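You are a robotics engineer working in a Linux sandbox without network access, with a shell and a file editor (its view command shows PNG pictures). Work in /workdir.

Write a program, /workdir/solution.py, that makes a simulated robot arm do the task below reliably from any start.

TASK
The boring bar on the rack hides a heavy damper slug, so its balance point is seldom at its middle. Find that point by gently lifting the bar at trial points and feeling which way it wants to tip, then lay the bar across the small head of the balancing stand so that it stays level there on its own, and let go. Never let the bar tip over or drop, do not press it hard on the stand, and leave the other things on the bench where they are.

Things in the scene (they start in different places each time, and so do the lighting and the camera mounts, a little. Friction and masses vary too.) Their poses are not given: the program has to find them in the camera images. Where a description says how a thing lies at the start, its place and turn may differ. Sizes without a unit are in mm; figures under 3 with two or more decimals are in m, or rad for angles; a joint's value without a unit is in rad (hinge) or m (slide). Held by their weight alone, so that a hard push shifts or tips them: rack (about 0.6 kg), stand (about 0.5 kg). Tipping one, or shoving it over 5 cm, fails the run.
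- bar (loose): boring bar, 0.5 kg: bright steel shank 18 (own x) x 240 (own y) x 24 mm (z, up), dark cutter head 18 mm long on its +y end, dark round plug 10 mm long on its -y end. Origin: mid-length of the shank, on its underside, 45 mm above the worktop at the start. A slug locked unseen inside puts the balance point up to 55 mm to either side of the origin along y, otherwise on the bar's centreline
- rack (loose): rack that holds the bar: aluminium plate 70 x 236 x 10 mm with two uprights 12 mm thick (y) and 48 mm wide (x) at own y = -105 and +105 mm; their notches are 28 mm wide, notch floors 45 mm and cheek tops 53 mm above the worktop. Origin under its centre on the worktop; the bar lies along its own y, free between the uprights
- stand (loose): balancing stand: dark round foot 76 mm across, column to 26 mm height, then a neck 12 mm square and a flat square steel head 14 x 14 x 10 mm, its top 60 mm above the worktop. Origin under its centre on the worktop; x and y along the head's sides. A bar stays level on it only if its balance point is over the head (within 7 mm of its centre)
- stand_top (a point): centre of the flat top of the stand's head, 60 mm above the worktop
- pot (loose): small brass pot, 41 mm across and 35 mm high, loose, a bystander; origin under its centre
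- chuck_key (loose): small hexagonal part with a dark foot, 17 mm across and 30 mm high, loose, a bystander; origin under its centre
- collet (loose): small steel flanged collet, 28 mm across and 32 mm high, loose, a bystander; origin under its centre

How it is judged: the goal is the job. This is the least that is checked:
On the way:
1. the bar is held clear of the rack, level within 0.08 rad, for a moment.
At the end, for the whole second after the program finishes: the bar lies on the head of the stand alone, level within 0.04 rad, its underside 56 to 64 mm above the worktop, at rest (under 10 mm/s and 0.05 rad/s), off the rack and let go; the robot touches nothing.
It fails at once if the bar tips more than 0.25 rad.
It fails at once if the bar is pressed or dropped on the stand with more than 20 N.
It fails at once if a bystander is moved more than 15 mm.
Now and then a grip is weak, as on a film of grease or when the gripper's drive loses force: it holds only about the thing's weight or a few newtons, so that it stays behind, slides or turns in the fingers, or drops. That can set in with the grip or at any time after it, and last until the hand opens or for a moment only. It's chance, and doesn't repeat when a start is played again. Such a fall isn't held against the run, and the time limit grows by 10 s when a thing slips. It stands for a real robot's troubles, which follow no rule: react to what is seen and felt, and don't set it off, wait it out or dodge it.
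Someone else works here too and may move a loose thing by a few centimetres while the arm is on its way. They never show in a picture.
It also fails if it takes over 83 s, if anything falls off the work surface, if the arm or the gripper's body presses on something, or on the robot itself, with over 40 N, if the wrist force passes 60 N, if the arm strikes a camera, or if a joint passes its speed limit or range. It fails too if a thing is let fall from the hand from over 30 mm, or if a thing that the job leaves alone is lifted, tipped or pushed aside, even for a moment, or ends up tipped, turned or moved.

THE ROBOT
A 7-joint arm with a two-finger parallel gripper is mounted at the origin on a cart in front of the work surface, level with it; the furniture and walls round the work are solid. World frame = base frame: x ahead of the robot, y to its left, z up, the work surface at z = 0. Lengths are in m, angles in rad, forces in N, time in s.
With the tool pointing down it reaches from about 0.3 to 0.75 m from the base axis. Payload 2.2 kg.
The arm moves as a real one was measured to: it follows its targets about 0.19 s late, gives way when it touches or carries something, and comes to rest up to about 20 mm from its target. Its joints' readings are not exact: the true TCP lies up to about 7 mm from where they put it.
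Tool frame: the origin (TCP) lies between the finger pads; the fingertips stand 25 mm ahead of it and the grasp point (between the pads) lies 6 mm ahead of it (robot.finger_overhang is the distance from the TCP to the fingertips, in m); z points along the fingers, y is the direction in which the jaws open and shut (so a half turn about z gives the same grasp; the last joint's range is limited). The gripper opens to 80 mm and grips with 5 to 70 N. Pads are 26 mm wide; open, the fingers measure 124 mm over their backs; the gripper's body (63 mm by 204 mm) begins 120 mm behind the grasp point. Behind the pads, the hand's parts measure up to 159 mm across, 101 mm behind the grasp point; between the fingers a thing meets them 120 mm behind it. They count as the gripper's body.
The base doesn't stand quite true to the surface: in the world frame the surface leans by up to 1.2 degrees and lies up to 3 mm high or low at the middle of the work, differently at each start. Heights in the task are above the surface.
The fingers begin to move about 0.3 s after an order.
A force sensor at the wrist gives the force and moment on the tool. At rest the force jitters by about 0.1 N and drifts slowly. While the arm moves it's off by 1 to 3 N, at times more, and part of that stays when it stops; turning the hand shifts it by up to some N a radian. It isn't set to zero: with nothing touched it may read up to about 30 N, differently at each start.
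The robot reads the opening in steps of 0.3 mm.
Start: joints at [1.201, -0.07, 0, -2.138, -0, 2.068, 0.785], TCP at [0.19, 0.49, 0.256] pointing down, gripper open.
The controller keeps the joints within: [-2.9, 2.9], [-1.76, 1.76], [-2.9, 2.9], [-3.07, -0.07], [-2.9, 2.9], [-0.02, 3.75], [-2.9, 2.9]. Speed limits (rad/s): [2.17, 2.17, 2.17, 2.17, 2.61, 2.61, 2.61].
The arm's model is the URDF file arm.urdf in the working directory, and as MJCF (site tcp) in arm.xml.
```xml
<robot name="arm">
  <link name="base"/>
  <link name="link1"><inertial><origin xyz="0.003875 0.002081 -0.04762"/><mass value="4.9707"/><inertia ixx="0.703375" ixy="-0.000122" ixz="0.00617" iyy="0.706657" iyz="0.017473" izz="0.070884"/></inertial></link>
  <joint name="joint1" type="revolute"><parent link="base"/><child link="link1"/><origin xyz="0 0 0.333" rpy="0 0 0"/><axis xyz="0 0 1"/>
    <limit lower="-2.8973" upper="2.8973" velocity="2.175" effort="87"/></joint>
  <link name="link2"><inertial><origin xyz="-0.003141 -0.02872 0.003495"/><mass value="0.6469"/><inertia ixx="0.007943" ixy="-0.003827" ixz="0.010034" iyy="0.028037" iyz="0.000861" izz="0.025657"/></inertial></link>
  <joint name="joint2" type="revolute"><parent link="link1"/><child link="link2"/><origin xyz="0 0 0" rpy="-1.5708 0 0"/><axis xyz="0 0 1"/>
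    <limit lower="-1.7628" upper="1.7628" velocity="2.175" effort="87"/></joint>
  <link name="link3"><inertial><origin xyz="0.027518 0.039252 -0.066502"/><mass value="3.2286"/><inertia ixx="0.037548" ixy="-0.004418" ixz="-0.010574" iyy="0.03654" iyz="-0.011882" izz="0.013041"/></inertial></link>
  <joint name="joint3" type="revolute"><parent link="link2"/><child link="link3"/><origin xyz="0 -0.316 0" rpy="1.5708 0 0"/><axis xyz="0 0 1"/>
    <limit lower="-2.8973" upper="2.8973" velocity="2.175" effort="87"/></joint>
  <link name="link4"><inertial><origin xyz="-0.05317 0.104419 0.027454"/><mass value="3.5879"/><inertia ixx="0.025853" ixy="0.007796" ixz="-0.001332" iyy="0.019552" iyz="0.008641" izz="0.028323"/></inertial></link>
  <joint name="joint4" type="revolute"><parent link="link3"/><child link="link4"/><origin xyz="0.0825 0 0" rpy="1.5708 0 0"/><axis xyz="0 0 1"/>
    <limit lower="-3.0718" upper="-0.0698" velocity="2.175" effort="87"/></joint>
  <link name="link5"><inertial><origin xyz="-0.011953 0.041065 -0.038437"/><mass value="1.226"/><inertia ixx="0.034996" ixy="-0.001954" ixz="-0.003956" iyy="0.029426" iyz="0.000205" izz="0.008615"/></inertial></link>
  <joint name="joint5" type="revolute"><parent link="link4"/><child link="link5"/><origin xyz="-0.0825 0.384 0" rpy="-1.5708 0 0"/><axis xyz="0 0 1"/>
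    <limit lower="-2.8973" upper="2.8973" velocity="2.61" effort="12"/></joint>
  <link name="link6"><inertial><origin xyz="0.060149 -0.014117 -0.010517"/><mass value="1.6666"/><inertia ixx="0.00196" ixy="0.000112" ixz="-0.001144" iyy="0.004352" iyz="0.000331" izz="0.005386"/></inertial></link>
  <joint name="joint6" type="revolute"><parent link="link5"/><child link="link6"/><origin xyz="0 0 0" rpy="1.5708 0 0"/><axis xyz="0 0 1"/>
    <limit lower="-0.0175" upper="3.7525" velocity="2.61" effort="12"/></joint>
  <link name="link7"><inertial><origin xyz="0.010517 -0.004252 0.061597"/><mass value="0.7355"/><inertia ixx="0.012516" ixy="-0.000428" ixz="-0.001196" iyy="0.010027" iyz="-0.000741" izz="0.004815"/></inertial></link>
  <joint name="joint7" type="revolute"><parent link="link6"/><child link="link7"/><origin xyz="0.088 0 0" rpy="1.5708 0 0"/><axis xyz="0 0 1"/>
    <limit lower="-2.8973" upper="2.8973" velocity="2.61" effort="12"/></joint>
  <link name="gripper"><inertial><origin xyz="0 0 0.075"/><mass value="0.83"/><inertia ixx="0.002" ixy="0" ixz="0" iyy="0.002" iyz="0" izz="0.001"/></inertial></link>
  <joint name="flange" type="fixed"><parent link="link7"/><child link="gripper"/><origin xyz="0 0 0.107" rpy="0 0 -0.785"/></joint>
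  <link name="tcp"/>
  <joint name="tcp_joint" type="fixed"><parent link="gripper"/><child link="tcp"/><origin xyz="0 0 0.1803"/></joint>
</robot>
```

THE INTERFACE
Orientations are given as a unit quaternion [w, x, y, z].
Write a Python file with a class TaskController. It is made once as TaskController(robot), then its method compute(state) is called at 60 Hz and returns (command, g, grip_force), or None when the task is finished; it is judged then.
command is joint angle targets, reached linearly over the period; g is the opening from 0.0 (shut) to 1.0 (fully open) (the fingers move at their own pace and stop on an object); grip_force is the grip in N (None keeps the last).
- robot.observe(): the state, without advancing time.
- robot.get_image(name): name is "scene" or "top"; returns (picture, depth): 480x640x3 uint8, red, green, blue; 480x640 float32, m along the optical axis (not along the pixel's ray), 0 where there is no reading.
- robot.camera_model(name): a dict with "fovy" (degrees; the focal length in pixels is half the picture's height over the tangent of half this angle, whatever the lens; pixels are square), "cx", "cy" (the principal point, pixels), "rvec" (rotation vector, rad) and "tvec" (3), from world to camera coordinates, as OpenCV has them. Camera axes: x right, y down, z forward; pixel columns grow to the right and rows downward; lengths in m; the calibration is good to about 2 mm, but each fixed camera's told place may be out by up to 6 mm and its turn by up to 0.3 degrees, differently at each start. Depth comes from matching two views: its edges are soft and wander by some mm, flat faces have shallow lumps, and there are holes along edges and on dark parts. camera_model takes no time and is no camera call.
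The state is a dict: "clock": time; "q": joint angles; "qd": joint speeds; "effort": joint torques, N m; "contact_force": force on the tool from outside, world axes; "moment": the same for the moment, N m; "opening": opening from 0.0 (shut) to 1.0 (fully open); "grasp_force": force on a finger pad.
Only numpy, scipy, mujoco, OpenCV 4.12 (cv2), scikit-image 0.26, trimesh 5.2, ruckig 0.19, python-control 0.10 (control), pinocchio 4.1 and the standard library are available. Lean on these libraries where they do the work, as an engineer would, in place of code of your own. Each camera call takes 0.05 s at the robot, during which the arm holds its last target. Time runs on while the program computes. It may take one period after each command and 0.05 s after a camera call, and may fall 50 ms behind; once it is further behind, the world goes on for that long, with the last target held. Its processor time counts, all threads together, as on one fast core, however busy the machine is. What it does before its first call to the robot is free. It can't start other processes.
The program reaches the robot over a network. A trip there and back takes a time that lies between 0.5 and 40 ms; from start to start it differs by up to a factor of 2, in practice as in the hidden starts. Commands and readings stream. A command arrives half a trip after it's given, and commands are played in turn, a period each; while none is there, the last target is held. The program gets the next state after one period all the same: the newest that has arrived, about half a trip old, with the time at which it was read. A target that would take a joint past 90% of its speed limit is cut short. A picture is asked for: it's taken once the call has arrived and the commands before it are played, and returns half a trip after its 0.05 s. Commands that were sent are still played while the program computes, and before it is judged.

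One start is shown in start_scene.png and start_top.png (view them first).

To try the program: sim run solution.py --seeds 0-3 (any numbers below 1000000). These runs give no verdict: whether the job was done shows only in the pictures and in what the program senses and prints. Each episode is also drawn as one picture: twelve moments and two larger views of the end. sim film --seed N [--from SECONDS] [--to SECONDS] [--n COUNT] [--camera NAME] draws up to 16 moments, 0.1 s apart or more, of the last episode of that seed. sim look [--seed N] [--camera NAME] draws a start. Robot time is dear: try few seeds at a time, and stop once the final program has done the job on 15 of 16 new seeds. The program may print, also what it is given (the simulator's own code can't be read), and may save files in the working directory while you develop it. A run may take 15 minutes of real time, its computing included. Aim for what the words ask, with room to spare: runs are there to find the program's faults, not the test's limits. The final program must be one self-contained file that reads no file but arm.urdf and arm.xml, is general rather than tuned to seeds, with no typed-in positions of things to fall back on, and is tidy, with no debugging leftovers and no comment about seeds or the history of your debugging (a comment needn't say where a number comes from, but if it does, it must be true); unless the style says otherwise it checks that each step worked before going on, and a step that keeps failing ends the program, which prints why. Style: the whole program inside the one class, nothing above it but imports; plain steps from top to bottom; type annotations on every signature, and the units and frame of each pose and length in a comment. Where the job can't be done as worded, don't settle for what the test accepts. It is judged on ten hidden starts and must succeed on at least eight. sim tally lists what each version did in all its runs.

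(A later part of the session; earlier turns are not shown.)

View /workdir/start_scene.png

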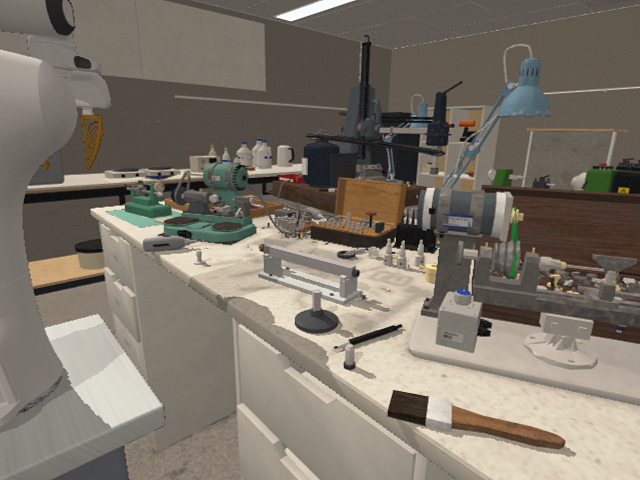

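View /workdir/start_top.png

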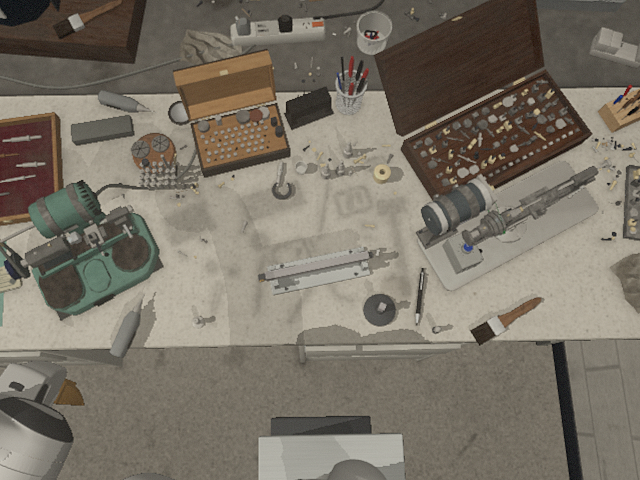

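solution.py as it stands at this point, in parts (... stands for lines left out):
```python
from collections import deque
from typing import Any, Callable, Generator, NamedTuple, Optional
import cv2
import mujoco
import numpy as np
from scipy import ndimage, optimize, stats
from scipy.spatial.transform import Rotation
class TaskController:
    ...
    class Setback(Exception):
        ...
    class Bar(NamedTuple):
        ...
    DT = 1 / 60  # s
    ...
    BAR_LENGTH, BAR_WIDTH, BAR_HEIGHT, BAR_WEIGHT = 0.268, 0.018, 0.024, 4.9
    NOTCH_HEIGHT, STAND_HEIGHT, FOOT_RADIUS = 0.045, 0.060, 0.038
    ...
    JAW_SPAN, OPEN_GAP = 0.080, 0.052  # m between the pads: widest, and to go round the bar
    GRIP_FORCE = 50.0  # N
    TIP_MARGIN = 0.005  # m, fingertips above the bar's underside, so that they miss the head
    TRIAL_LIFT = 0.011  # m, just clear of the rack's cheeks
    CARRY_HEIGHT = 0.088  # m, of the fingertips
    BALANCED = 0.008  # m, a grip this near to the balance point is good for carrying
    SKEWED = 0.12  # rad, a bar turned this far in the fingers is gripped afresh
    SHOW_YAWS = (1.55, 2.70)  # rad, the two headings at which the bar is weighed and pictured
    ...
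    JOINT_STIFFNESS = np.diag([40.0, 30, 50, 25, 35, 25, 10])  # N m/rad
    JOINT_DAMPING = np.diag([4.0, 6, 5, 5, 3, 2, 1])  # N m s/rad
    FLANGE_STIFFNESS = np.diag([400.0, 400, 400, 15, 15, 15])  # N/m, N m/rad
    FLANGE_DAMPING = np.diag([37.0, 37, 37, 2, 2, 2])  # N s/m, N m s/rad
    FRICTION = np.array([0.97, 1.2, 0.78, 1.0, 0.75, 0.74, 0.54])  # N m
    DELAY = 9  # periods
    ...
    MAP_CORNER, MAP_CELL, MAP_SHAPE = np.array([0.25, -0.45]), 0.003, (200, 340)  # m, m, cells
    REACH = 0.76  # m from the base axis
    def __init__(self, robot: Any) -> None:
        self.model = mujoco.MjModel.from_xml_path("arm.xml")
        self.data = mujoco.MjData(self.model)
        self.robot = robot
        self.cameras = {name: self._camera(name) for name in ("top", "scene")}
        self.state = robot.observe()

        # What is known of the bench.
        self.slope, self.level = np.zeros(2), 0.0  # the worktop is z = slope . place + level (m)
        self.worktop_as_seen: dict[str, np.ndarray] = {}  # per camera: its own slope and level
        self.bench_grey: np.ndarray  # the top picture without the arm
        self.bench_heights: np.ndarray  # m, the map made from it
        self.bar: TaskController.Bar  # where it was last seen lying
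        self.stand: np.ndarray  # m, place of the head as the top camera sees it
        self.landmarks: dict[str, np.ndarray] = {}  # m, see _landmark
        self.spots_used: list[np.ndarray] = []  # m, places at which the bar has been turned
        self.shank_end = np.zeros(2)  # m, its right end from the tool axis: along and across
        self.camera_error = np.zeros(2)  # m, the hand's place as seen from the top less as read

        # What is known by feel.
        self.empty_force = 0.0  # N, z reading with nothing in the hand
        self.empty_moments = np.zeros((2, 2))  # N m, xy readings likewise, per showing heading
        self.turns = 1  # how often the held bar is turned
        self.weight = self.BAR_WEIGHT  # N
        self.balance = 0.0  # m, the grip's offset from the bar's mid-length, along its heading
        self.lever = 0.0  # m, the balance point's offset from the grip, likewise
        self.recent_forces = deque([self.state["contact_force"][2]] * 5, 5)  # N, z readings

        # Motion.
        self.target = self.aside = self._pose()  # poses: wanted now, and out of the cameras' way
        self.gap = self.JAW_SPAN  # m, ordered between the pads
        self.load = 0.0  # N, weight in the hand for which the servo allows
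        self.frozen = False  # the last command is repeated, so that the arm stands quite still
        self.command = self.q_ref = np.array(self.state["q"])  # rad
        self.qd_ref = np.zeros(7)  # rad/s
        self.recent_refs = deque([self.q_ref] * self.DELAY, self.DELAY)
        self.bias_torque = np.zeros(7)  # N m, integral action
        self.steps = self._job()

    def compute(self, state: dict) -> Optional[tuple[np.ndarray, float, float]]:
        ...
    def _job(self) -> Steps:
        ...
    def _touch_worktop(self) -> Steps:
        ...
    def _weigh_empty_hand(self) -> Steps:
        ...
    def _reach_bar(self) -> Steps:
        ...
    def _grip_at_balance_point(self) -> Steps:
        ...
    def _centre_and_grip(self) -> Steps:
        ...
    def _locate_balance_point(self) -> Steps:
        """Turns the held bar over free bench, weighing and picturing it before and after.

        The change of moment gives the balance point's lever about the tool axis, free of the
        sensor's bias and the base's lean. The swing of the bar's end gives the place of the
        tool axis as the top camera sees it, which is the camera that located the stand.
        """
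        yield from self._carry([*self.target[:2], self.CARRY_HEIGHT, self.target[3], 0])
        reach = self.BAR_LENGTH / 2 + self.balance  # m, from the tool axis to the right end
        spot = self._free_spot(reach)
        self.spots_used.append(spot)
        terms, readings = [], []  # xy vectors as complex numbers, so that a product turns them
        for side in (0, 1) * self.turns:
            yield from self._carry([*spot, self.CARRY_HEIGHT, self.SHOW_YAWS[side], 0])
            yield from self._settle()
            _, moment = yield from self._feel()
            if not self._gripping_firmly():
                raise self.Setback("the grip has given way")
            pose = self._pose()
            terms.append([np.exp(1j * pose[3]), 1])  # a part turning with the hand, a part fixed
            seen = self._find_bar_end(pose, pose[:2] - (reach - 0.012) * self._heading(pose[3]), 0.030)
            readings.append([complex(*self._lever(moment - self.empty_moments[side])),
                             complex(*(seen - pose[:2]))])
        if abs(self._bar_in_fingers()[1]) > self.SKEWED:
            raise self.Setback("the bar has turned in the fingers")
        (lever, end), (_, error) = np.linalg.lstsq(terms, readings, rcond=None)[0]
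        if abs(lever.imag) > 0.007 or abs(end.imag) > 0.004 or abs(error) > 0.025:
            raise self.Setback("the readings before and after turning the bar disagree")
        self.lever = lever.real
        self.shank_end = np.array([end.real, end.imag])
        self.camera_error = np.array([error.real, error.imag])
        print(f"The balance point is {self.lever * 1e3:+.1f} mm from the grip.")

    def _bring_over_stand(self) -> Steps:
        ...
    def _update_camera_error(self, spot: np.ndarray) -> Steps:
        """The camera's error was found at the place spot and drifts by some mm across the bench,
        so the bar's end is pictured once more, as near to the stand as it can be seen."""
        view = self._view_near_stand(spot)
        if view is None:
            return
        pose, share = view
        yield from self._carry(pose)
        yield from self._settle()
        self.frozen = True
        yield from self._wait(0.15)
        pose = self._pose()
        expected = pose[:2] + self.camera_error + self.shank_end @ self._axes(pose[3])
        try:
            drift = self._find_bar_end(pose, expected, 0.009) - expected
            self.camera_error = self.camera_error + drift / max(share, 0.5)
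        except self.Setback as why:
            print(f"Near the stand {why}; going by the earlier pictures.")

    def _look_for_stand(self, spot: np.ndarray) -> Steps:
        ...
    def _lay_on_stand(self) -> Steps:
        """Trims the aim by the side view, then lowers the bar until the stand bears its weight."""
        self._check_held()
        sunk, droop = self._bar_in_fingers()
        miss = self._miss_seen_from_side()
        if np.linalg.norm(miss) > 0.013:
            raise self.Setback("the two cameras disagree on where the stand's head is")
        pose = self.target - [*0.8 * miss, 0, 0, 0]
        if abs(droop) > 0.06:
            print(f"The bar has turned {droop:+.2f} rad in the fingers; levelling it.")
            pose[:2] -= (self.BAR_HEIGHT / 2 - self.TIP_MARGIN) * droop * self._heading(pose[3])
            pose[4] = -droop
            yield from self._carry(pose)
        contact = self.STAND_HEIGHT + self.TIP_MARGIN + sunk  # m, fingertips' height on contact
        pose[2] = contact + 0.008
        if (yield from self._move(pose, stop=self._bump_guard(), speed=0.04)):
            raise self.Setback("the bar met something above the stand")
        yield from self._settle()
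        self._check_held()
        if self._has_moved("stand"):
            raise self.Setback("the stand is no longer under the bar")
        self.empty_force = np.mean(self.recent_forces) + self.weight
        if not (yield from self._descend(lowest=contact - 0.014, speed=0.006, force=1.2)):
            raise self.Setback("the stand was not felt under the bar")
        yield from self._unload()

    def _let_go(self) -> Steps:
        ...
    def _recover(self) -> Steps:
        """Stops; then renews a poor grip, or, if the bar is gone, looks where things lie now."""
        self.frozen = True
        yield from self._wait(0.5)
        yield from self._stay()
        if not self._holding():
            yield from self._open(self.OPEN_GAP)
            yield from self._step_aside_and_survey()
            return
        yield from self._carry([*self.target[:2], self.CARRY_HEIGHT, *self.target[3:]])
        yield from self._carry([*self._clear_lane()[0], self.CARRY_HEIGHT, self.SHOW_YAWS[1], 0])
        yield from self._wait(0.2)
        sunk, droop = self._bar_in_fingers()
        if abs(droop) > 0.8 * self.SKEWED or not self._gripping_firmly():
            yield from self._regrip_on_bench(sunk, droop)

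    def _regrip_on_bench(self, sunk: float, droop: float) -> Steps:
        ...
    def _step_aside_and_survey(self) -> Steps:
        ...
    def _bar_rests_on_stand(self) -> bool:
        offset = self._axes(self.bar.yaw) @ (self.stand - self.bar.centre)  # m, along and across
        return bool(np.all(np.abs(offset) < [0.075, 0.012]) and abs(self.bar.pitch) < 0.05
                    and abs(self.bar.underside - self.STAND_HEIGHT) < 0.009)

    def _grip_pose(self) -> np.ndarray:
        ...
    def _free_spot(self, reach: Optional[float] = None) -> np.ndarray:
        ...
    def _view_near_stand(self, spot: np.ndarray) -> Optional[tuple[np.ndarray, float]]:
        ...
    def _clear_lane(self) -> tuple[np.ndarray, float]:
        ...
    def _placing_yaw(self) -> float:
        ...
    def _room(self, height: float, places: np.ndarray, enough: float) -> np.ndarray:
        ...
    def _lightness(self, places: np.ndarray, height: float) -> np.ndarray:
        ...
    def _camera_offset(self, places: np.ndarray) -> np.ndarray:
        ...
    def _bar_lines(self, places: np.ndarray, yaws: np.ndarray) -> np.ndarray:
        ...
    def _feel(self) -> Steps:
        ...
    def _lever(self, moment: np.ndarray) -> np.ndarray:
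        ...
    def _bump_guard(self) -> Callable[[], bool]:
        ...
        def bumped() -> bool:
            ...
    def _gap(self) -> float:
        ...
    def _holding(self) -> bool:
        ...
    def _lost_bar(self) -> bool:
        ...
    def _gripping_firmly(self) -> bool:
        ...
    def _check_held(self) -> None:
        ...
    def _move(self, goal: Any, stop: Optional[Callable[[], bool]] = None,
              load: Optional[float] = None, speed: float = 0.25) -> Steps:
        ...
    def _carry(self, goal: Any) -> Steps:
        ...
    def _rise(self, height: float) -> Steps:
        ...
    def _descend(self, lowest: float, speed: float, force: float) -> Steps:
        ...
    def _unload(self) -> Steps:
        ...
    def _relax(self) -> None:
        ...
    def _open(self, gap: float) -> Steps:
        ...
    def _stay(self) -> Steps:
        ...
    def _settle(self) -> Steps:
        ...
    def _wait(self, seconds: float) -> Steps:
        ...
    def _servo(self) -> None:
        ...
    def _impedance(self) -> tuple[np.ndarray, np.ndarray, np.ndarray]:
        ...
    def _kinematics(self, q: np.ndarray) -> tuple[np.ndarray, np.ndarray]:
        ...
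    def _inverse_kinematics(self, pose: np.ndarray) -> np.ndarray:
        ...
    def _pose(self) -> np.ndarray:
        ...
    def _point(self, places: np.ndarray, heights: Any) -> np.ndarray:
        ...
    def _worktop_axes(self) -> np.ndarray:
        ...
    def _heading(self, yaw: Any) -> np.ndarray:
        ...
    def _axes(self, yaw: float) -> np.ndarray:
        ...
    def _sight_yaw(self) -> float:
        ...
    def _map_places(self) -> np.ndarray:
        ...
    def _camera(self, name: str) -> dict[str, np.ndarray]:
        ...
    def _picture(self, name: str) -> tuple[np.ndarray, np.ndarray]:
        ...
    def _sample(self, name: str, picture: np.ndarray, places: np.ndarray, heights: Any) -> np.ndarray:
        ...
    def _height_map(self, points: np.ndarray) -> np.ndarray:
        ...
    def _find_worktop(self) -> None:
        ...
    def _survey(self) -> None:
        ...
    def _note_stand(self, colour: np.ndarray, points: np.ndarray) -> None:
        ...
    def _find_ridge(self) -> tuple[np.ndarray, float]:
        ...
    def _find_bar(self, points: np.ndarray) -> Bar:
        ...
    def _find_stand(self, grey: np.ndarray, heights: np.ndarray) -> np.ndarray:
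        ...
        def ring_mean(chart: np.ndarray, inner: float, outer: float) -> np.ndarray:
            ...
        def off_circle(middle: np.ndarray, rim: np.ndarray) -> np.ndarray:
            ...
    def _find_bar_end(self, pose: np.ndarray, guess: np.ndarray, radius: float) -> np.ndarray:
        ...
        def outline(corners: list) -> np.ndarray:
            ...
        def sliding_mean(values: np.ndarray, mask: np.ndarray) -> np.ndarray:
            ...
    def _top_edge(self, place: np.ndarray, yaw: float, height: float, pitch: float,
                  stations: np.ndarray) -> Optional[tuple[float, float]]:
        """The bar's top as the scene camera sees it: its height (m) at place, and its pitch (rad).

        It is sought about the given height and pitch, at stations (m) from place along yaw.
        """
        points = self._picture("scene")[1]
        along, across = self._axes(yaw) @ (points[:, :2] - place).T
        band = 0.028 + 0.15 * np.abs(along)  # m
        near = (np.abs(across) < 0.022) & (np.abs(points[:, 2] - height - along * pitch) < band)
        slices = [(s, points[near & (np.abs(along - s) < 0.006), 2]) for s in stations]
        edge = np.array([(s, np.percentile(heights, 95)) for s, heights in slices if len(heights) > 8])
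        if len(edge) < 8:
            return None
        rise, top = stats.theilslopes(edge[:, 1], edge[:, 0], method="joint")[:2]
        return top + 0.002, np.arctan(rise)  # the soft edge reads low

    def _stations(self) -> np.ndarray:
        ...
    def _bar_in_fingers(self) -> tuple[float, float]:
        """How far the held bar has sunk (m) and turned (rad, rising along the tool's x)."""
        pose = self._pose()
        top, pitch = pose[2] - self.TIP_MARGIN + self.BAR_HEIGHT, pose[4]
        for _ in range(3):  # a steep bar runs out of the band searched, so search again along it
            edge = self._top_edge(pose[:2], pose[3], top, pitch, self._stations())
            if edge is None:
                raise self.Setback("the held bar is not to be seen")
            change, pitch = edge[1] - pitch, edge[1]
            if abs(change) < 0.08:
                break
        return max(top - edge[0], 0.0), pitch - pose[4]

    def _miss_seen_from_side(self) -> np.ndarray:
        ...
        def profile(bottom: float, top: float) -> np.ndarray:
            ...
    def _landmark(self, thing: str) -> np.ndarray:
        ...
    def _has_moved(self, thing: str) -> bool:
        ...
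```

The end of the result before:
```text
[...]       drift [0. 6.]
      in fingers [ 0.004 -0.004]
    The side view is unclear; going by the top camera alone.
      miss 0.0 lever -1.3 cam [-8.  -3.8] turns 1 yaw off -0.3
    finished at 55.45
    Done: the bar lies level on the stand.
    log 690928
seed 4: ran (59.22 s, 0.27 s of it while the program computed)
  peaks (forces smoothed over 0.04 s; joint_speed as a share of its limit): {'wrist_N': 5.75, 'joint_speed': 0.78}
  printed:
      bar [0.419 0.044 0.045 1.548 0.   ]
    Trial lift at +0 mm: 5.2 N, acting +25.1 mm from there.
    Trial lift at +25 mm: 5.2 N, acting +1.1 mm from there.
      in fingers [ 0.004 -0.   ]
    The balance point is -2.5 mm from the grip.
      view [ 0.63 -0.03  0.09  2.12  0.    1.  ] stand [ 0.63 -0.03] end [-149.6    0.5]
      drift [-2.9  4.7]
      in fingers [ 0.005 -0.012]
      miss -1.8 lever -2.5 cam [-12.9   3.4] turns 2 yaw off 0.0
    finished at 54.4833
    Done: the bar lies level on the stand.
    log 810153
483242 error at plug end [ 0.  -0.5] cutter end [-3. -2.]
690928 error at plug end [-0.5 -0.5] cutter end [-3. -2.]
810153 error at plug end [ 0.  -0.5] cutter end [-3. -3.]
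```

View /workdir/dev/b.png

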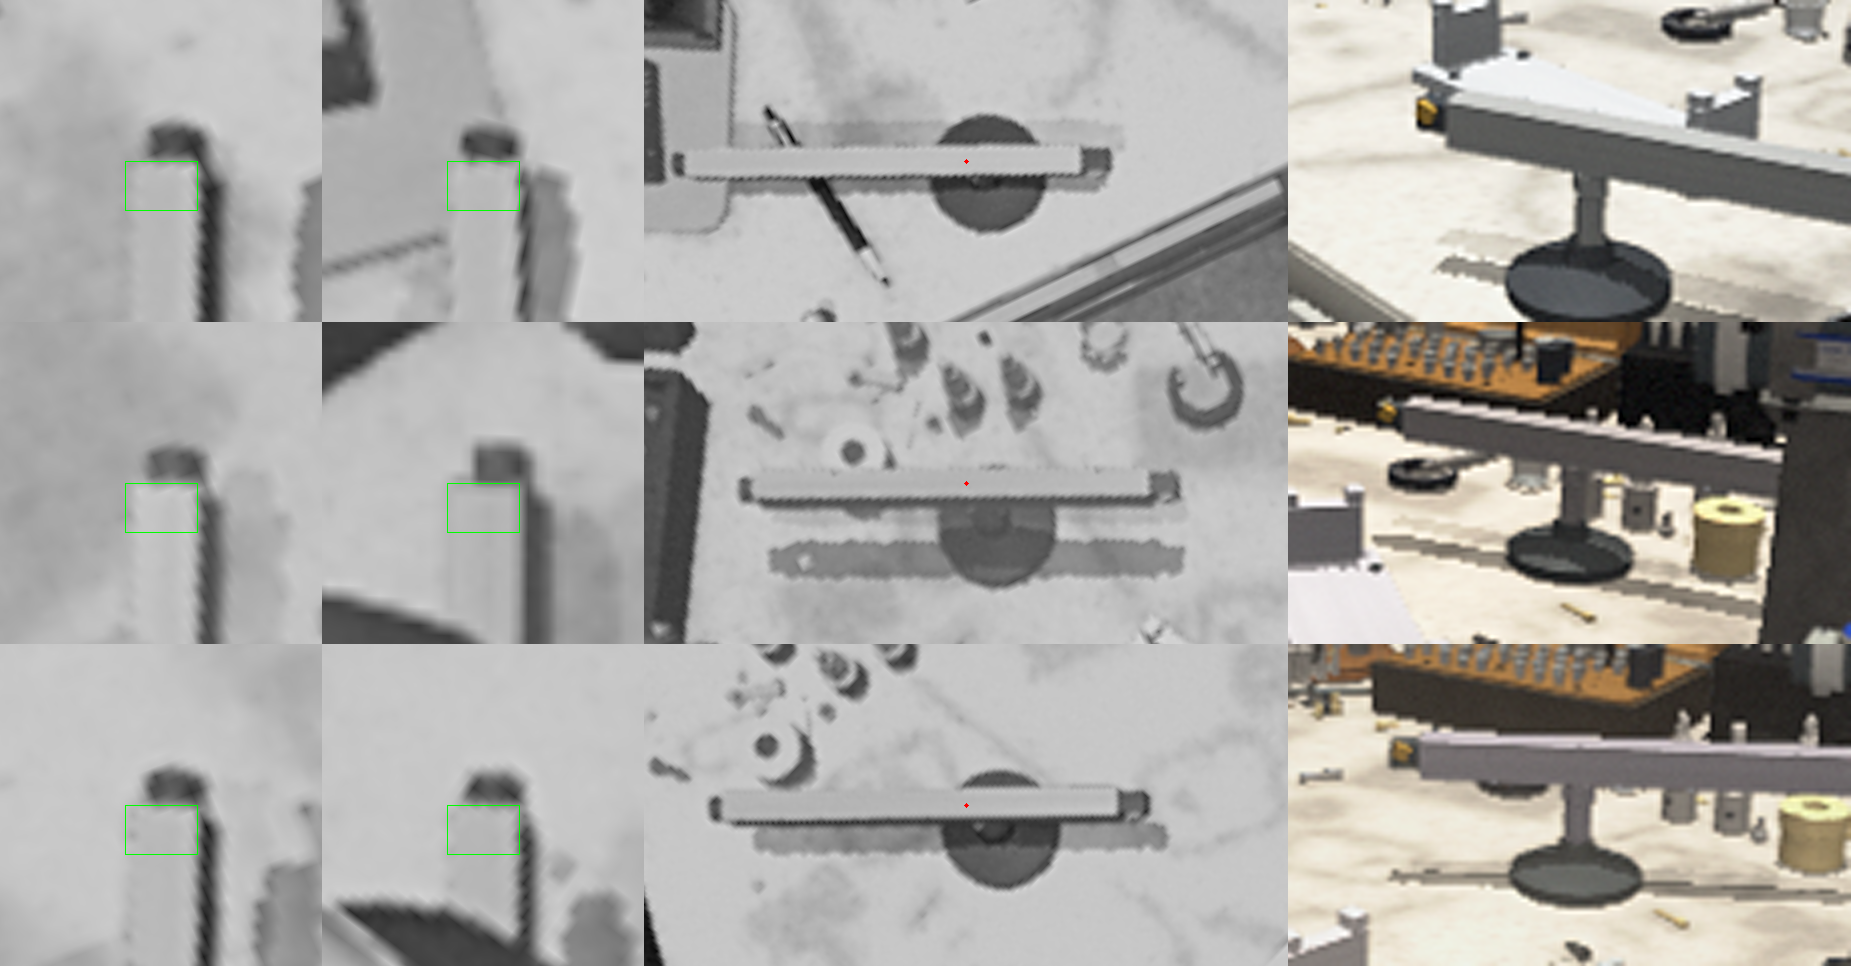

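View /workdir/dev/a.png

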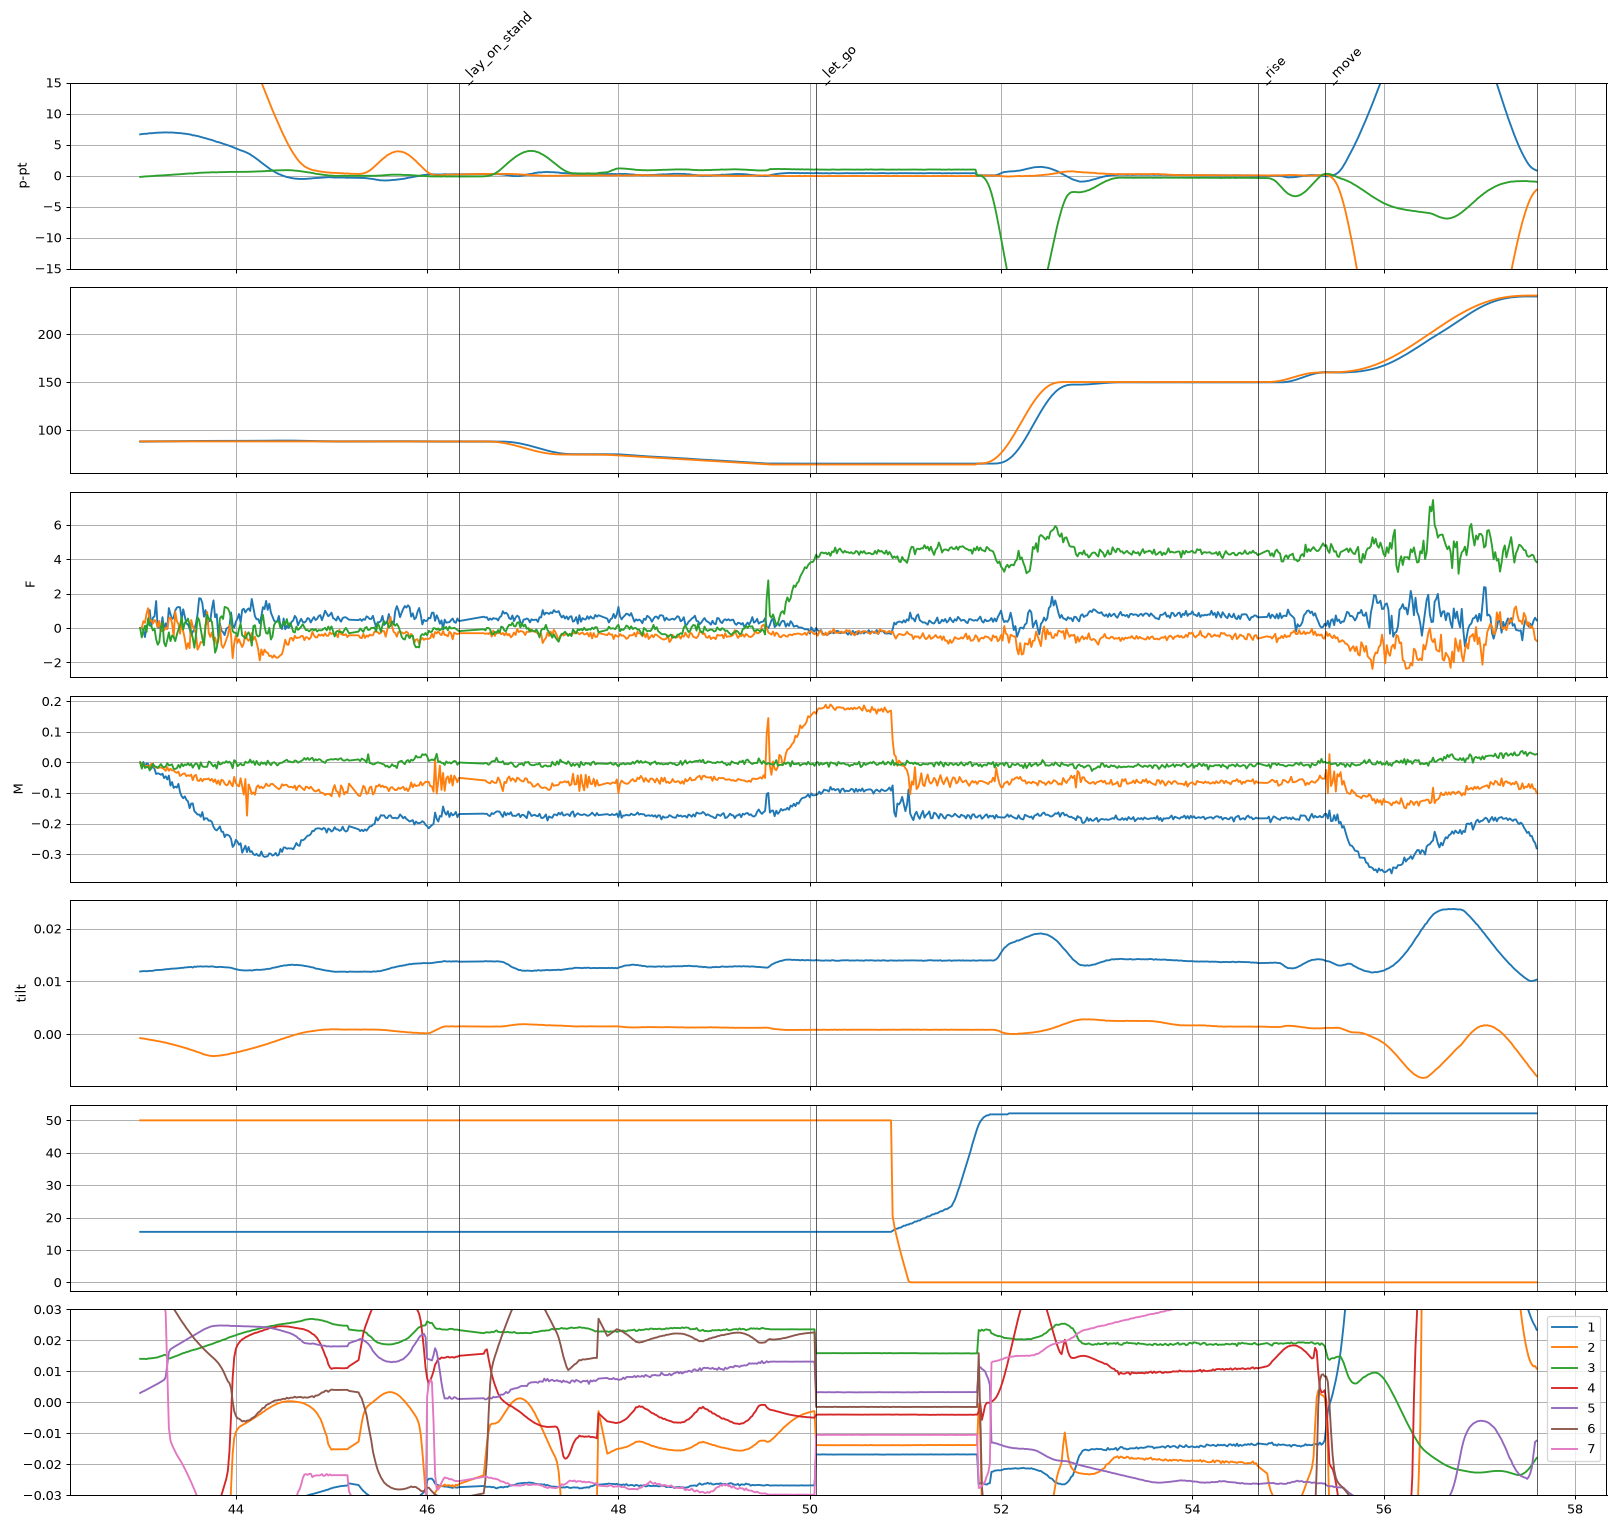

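```bash
cd /workdir; python - <<'E'
exec(open('dev/ed.py').read())
rep("self._find_bar_end(pose, expected, 0.009)","self._find_bar_end(pose, expected, 0.011)")
rep('''        if abs(self._bar_in_fingers()[1]) > self.SKEWED:
''','''        self.sunk, self.droop = self._bar_in_fingers()
        if abs(self.droop) > self.SKEWED:
''')
between('''        sunk, droop = self._bar_in_fingers()
        miss =''','''        pose[2] = contact + 0.008''','''        try:
            self.sunk, self.droop = self._bar_in_fingers()
        except self.Setback as why:
            print(f"Over the stand {why}; going by the earlier pictures.")
        miss = self._miss_seen_from_side()
        if np.linalg.norm(miss) > 0.013:
            raise self.Setback("the two cameras disagree on where the stand's head is")
        pose = self.target - [*0.7 * miss, 0, 0, 0]
        if abs(self.droop) > 0.06:
            print(f"The bar has turned {self.droop:+.2f} rad in the fingers; levelling it.")
            pose[:2] -= (self.BAR_HEIGHT / 2 - self.TIP_MARGIN) * self.droop * self._heading(pose[3])
            pose[4] = -self.droop
            yield from self._carry(pose)
        contact = self.STAND_HEIGHT + self.TIP_MARGIN + self.sunk  # m, fingertips' height on contact
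''')
rep("        self.camera_error = np.zeros(2)","        self.sunk, self.droop = 0.0, 0.0  # m, rad: how it has slid and turned in the fingers\n        self.camera_error = np.zeros(2)")
rep("its right end from the tool axis: along and across","the held shank's right end from the tool axis: along, across")
rep('"the held bar is not to be seen"','"too little of the held bar is seen"')
rep("if len(edge) < 8:","if len(edge) < 7 or np.ptp(edge[:, 0]) < 0.09:")
rep("abs(self.bar.pitch) < 0.05\n                    and abs(self.bar.underside - self.STAND_HEIGHT) < 0.009","abs(self.bar.pitch) < 0.07\n                    and abs(self.bar.underside - self.STAND_HEIGHT) < 0.011")
save()
E
cat > dev/mont.py <<'E'
import sys,glob,cv2,numpy as np,os
ims=[]
for s in sys.argv[1:]:
    f=max(glob.glob(f'/workdir/pics/film_*_{s}.png'),key=os.path.getmtime);a=cv2.resize(cv2.imread(f)[825:1015,750:1050],None,fx=2.6,fy=2.6,interpolation=cv2.INTER_CUBIC);cv2.putText(a,s,(5,30),0,1,(0,255,255),2);ims.append(a)
cv2.imwrite('/workdir/dev/c.png',np.vstack([np.hstack(ims[i:i+2]) for i in range(0,len(ims),2)]))
E
sim run solution.py --seeds 200-203 | grep -v drawn; python dev/mont.py 200 201 202 203
```

View /workdir/dev/c.png

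```text
seed 200: ran (51.13 s, 0.16 s of it while the program computed)
  peaks (forces smoothed over 0.04 s; joint_speed as a share of its limit): {'wrist_N': 5.52, 'joint_speed': 0.74}
  printed:
    Trial lift at +0 mm: 5.0 N, acting +46.1 mm from there.
    Trial lift at +46 mm: 5.0 N, acting +0.7 mm from there.
    The balance point is +0.3 mm from the grip.
    The side view is unclear; going by the top camera alone.
    Done: the bar lies level on the stand.
seed 201: ran (57.94 s, 0.15 s of it while the program computed)
  peaks (forces smoothed over 0.04 s; joint_speed as a share of its limit): {'wrist_N': 5.66, 'joint_speed': 0.79}
  printed:
    Trial lift at +0 mm: 5.1 N, acting -61.8 mm from there.
    Trial lift at -62 mm: 5.1 N, acting +1.7 mm from there.
    The balance point is -0.6 mm from the grip.
    Done: the bar lies level on the stand.
seed 202: ran (49.98 s, 0.14 s of it while the program computed)
  peaks (forces smoothed over 0.04 s; joint_speed as a share of its limit): {'wrist_N': 5.54, 'joint_speed': 0.75}
  printed:
    Trial lift at +0 mm: 5.1 N, acting -20.6 mm from there.
    Trial lift at -21 mm: 5.0 N, acting -1.3 mm from there.
    The balance point is -4.5 mm from the grip.
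    The side view is unclear; going by the top camera alone.
    Done: the bar lies level on the stand.
seed 203: ran (57.07 s, 0.13 s of it while the program computed)
  peaks (forces smoothed over 0.04 s; joint_speed as a share of its limit): {'wrist_N': 5.38, 'joint_speed': 0.77}; upsets: ['stand was moved 23 mm at 17.0 s']
  printed:
    Trial lift at +0 mm: 4.9 N, acting +33.4 mm from there.
    Trial lift at +33 mm: 4.7 N, acting +0.9 mm from there.
    The balance point is -3.6 mm from the grip.
    The stand may have been moved; looking again.
    The side view is unclear; going by the top camera alone.
    Done: the bar lies level on the stand.
4 run
```

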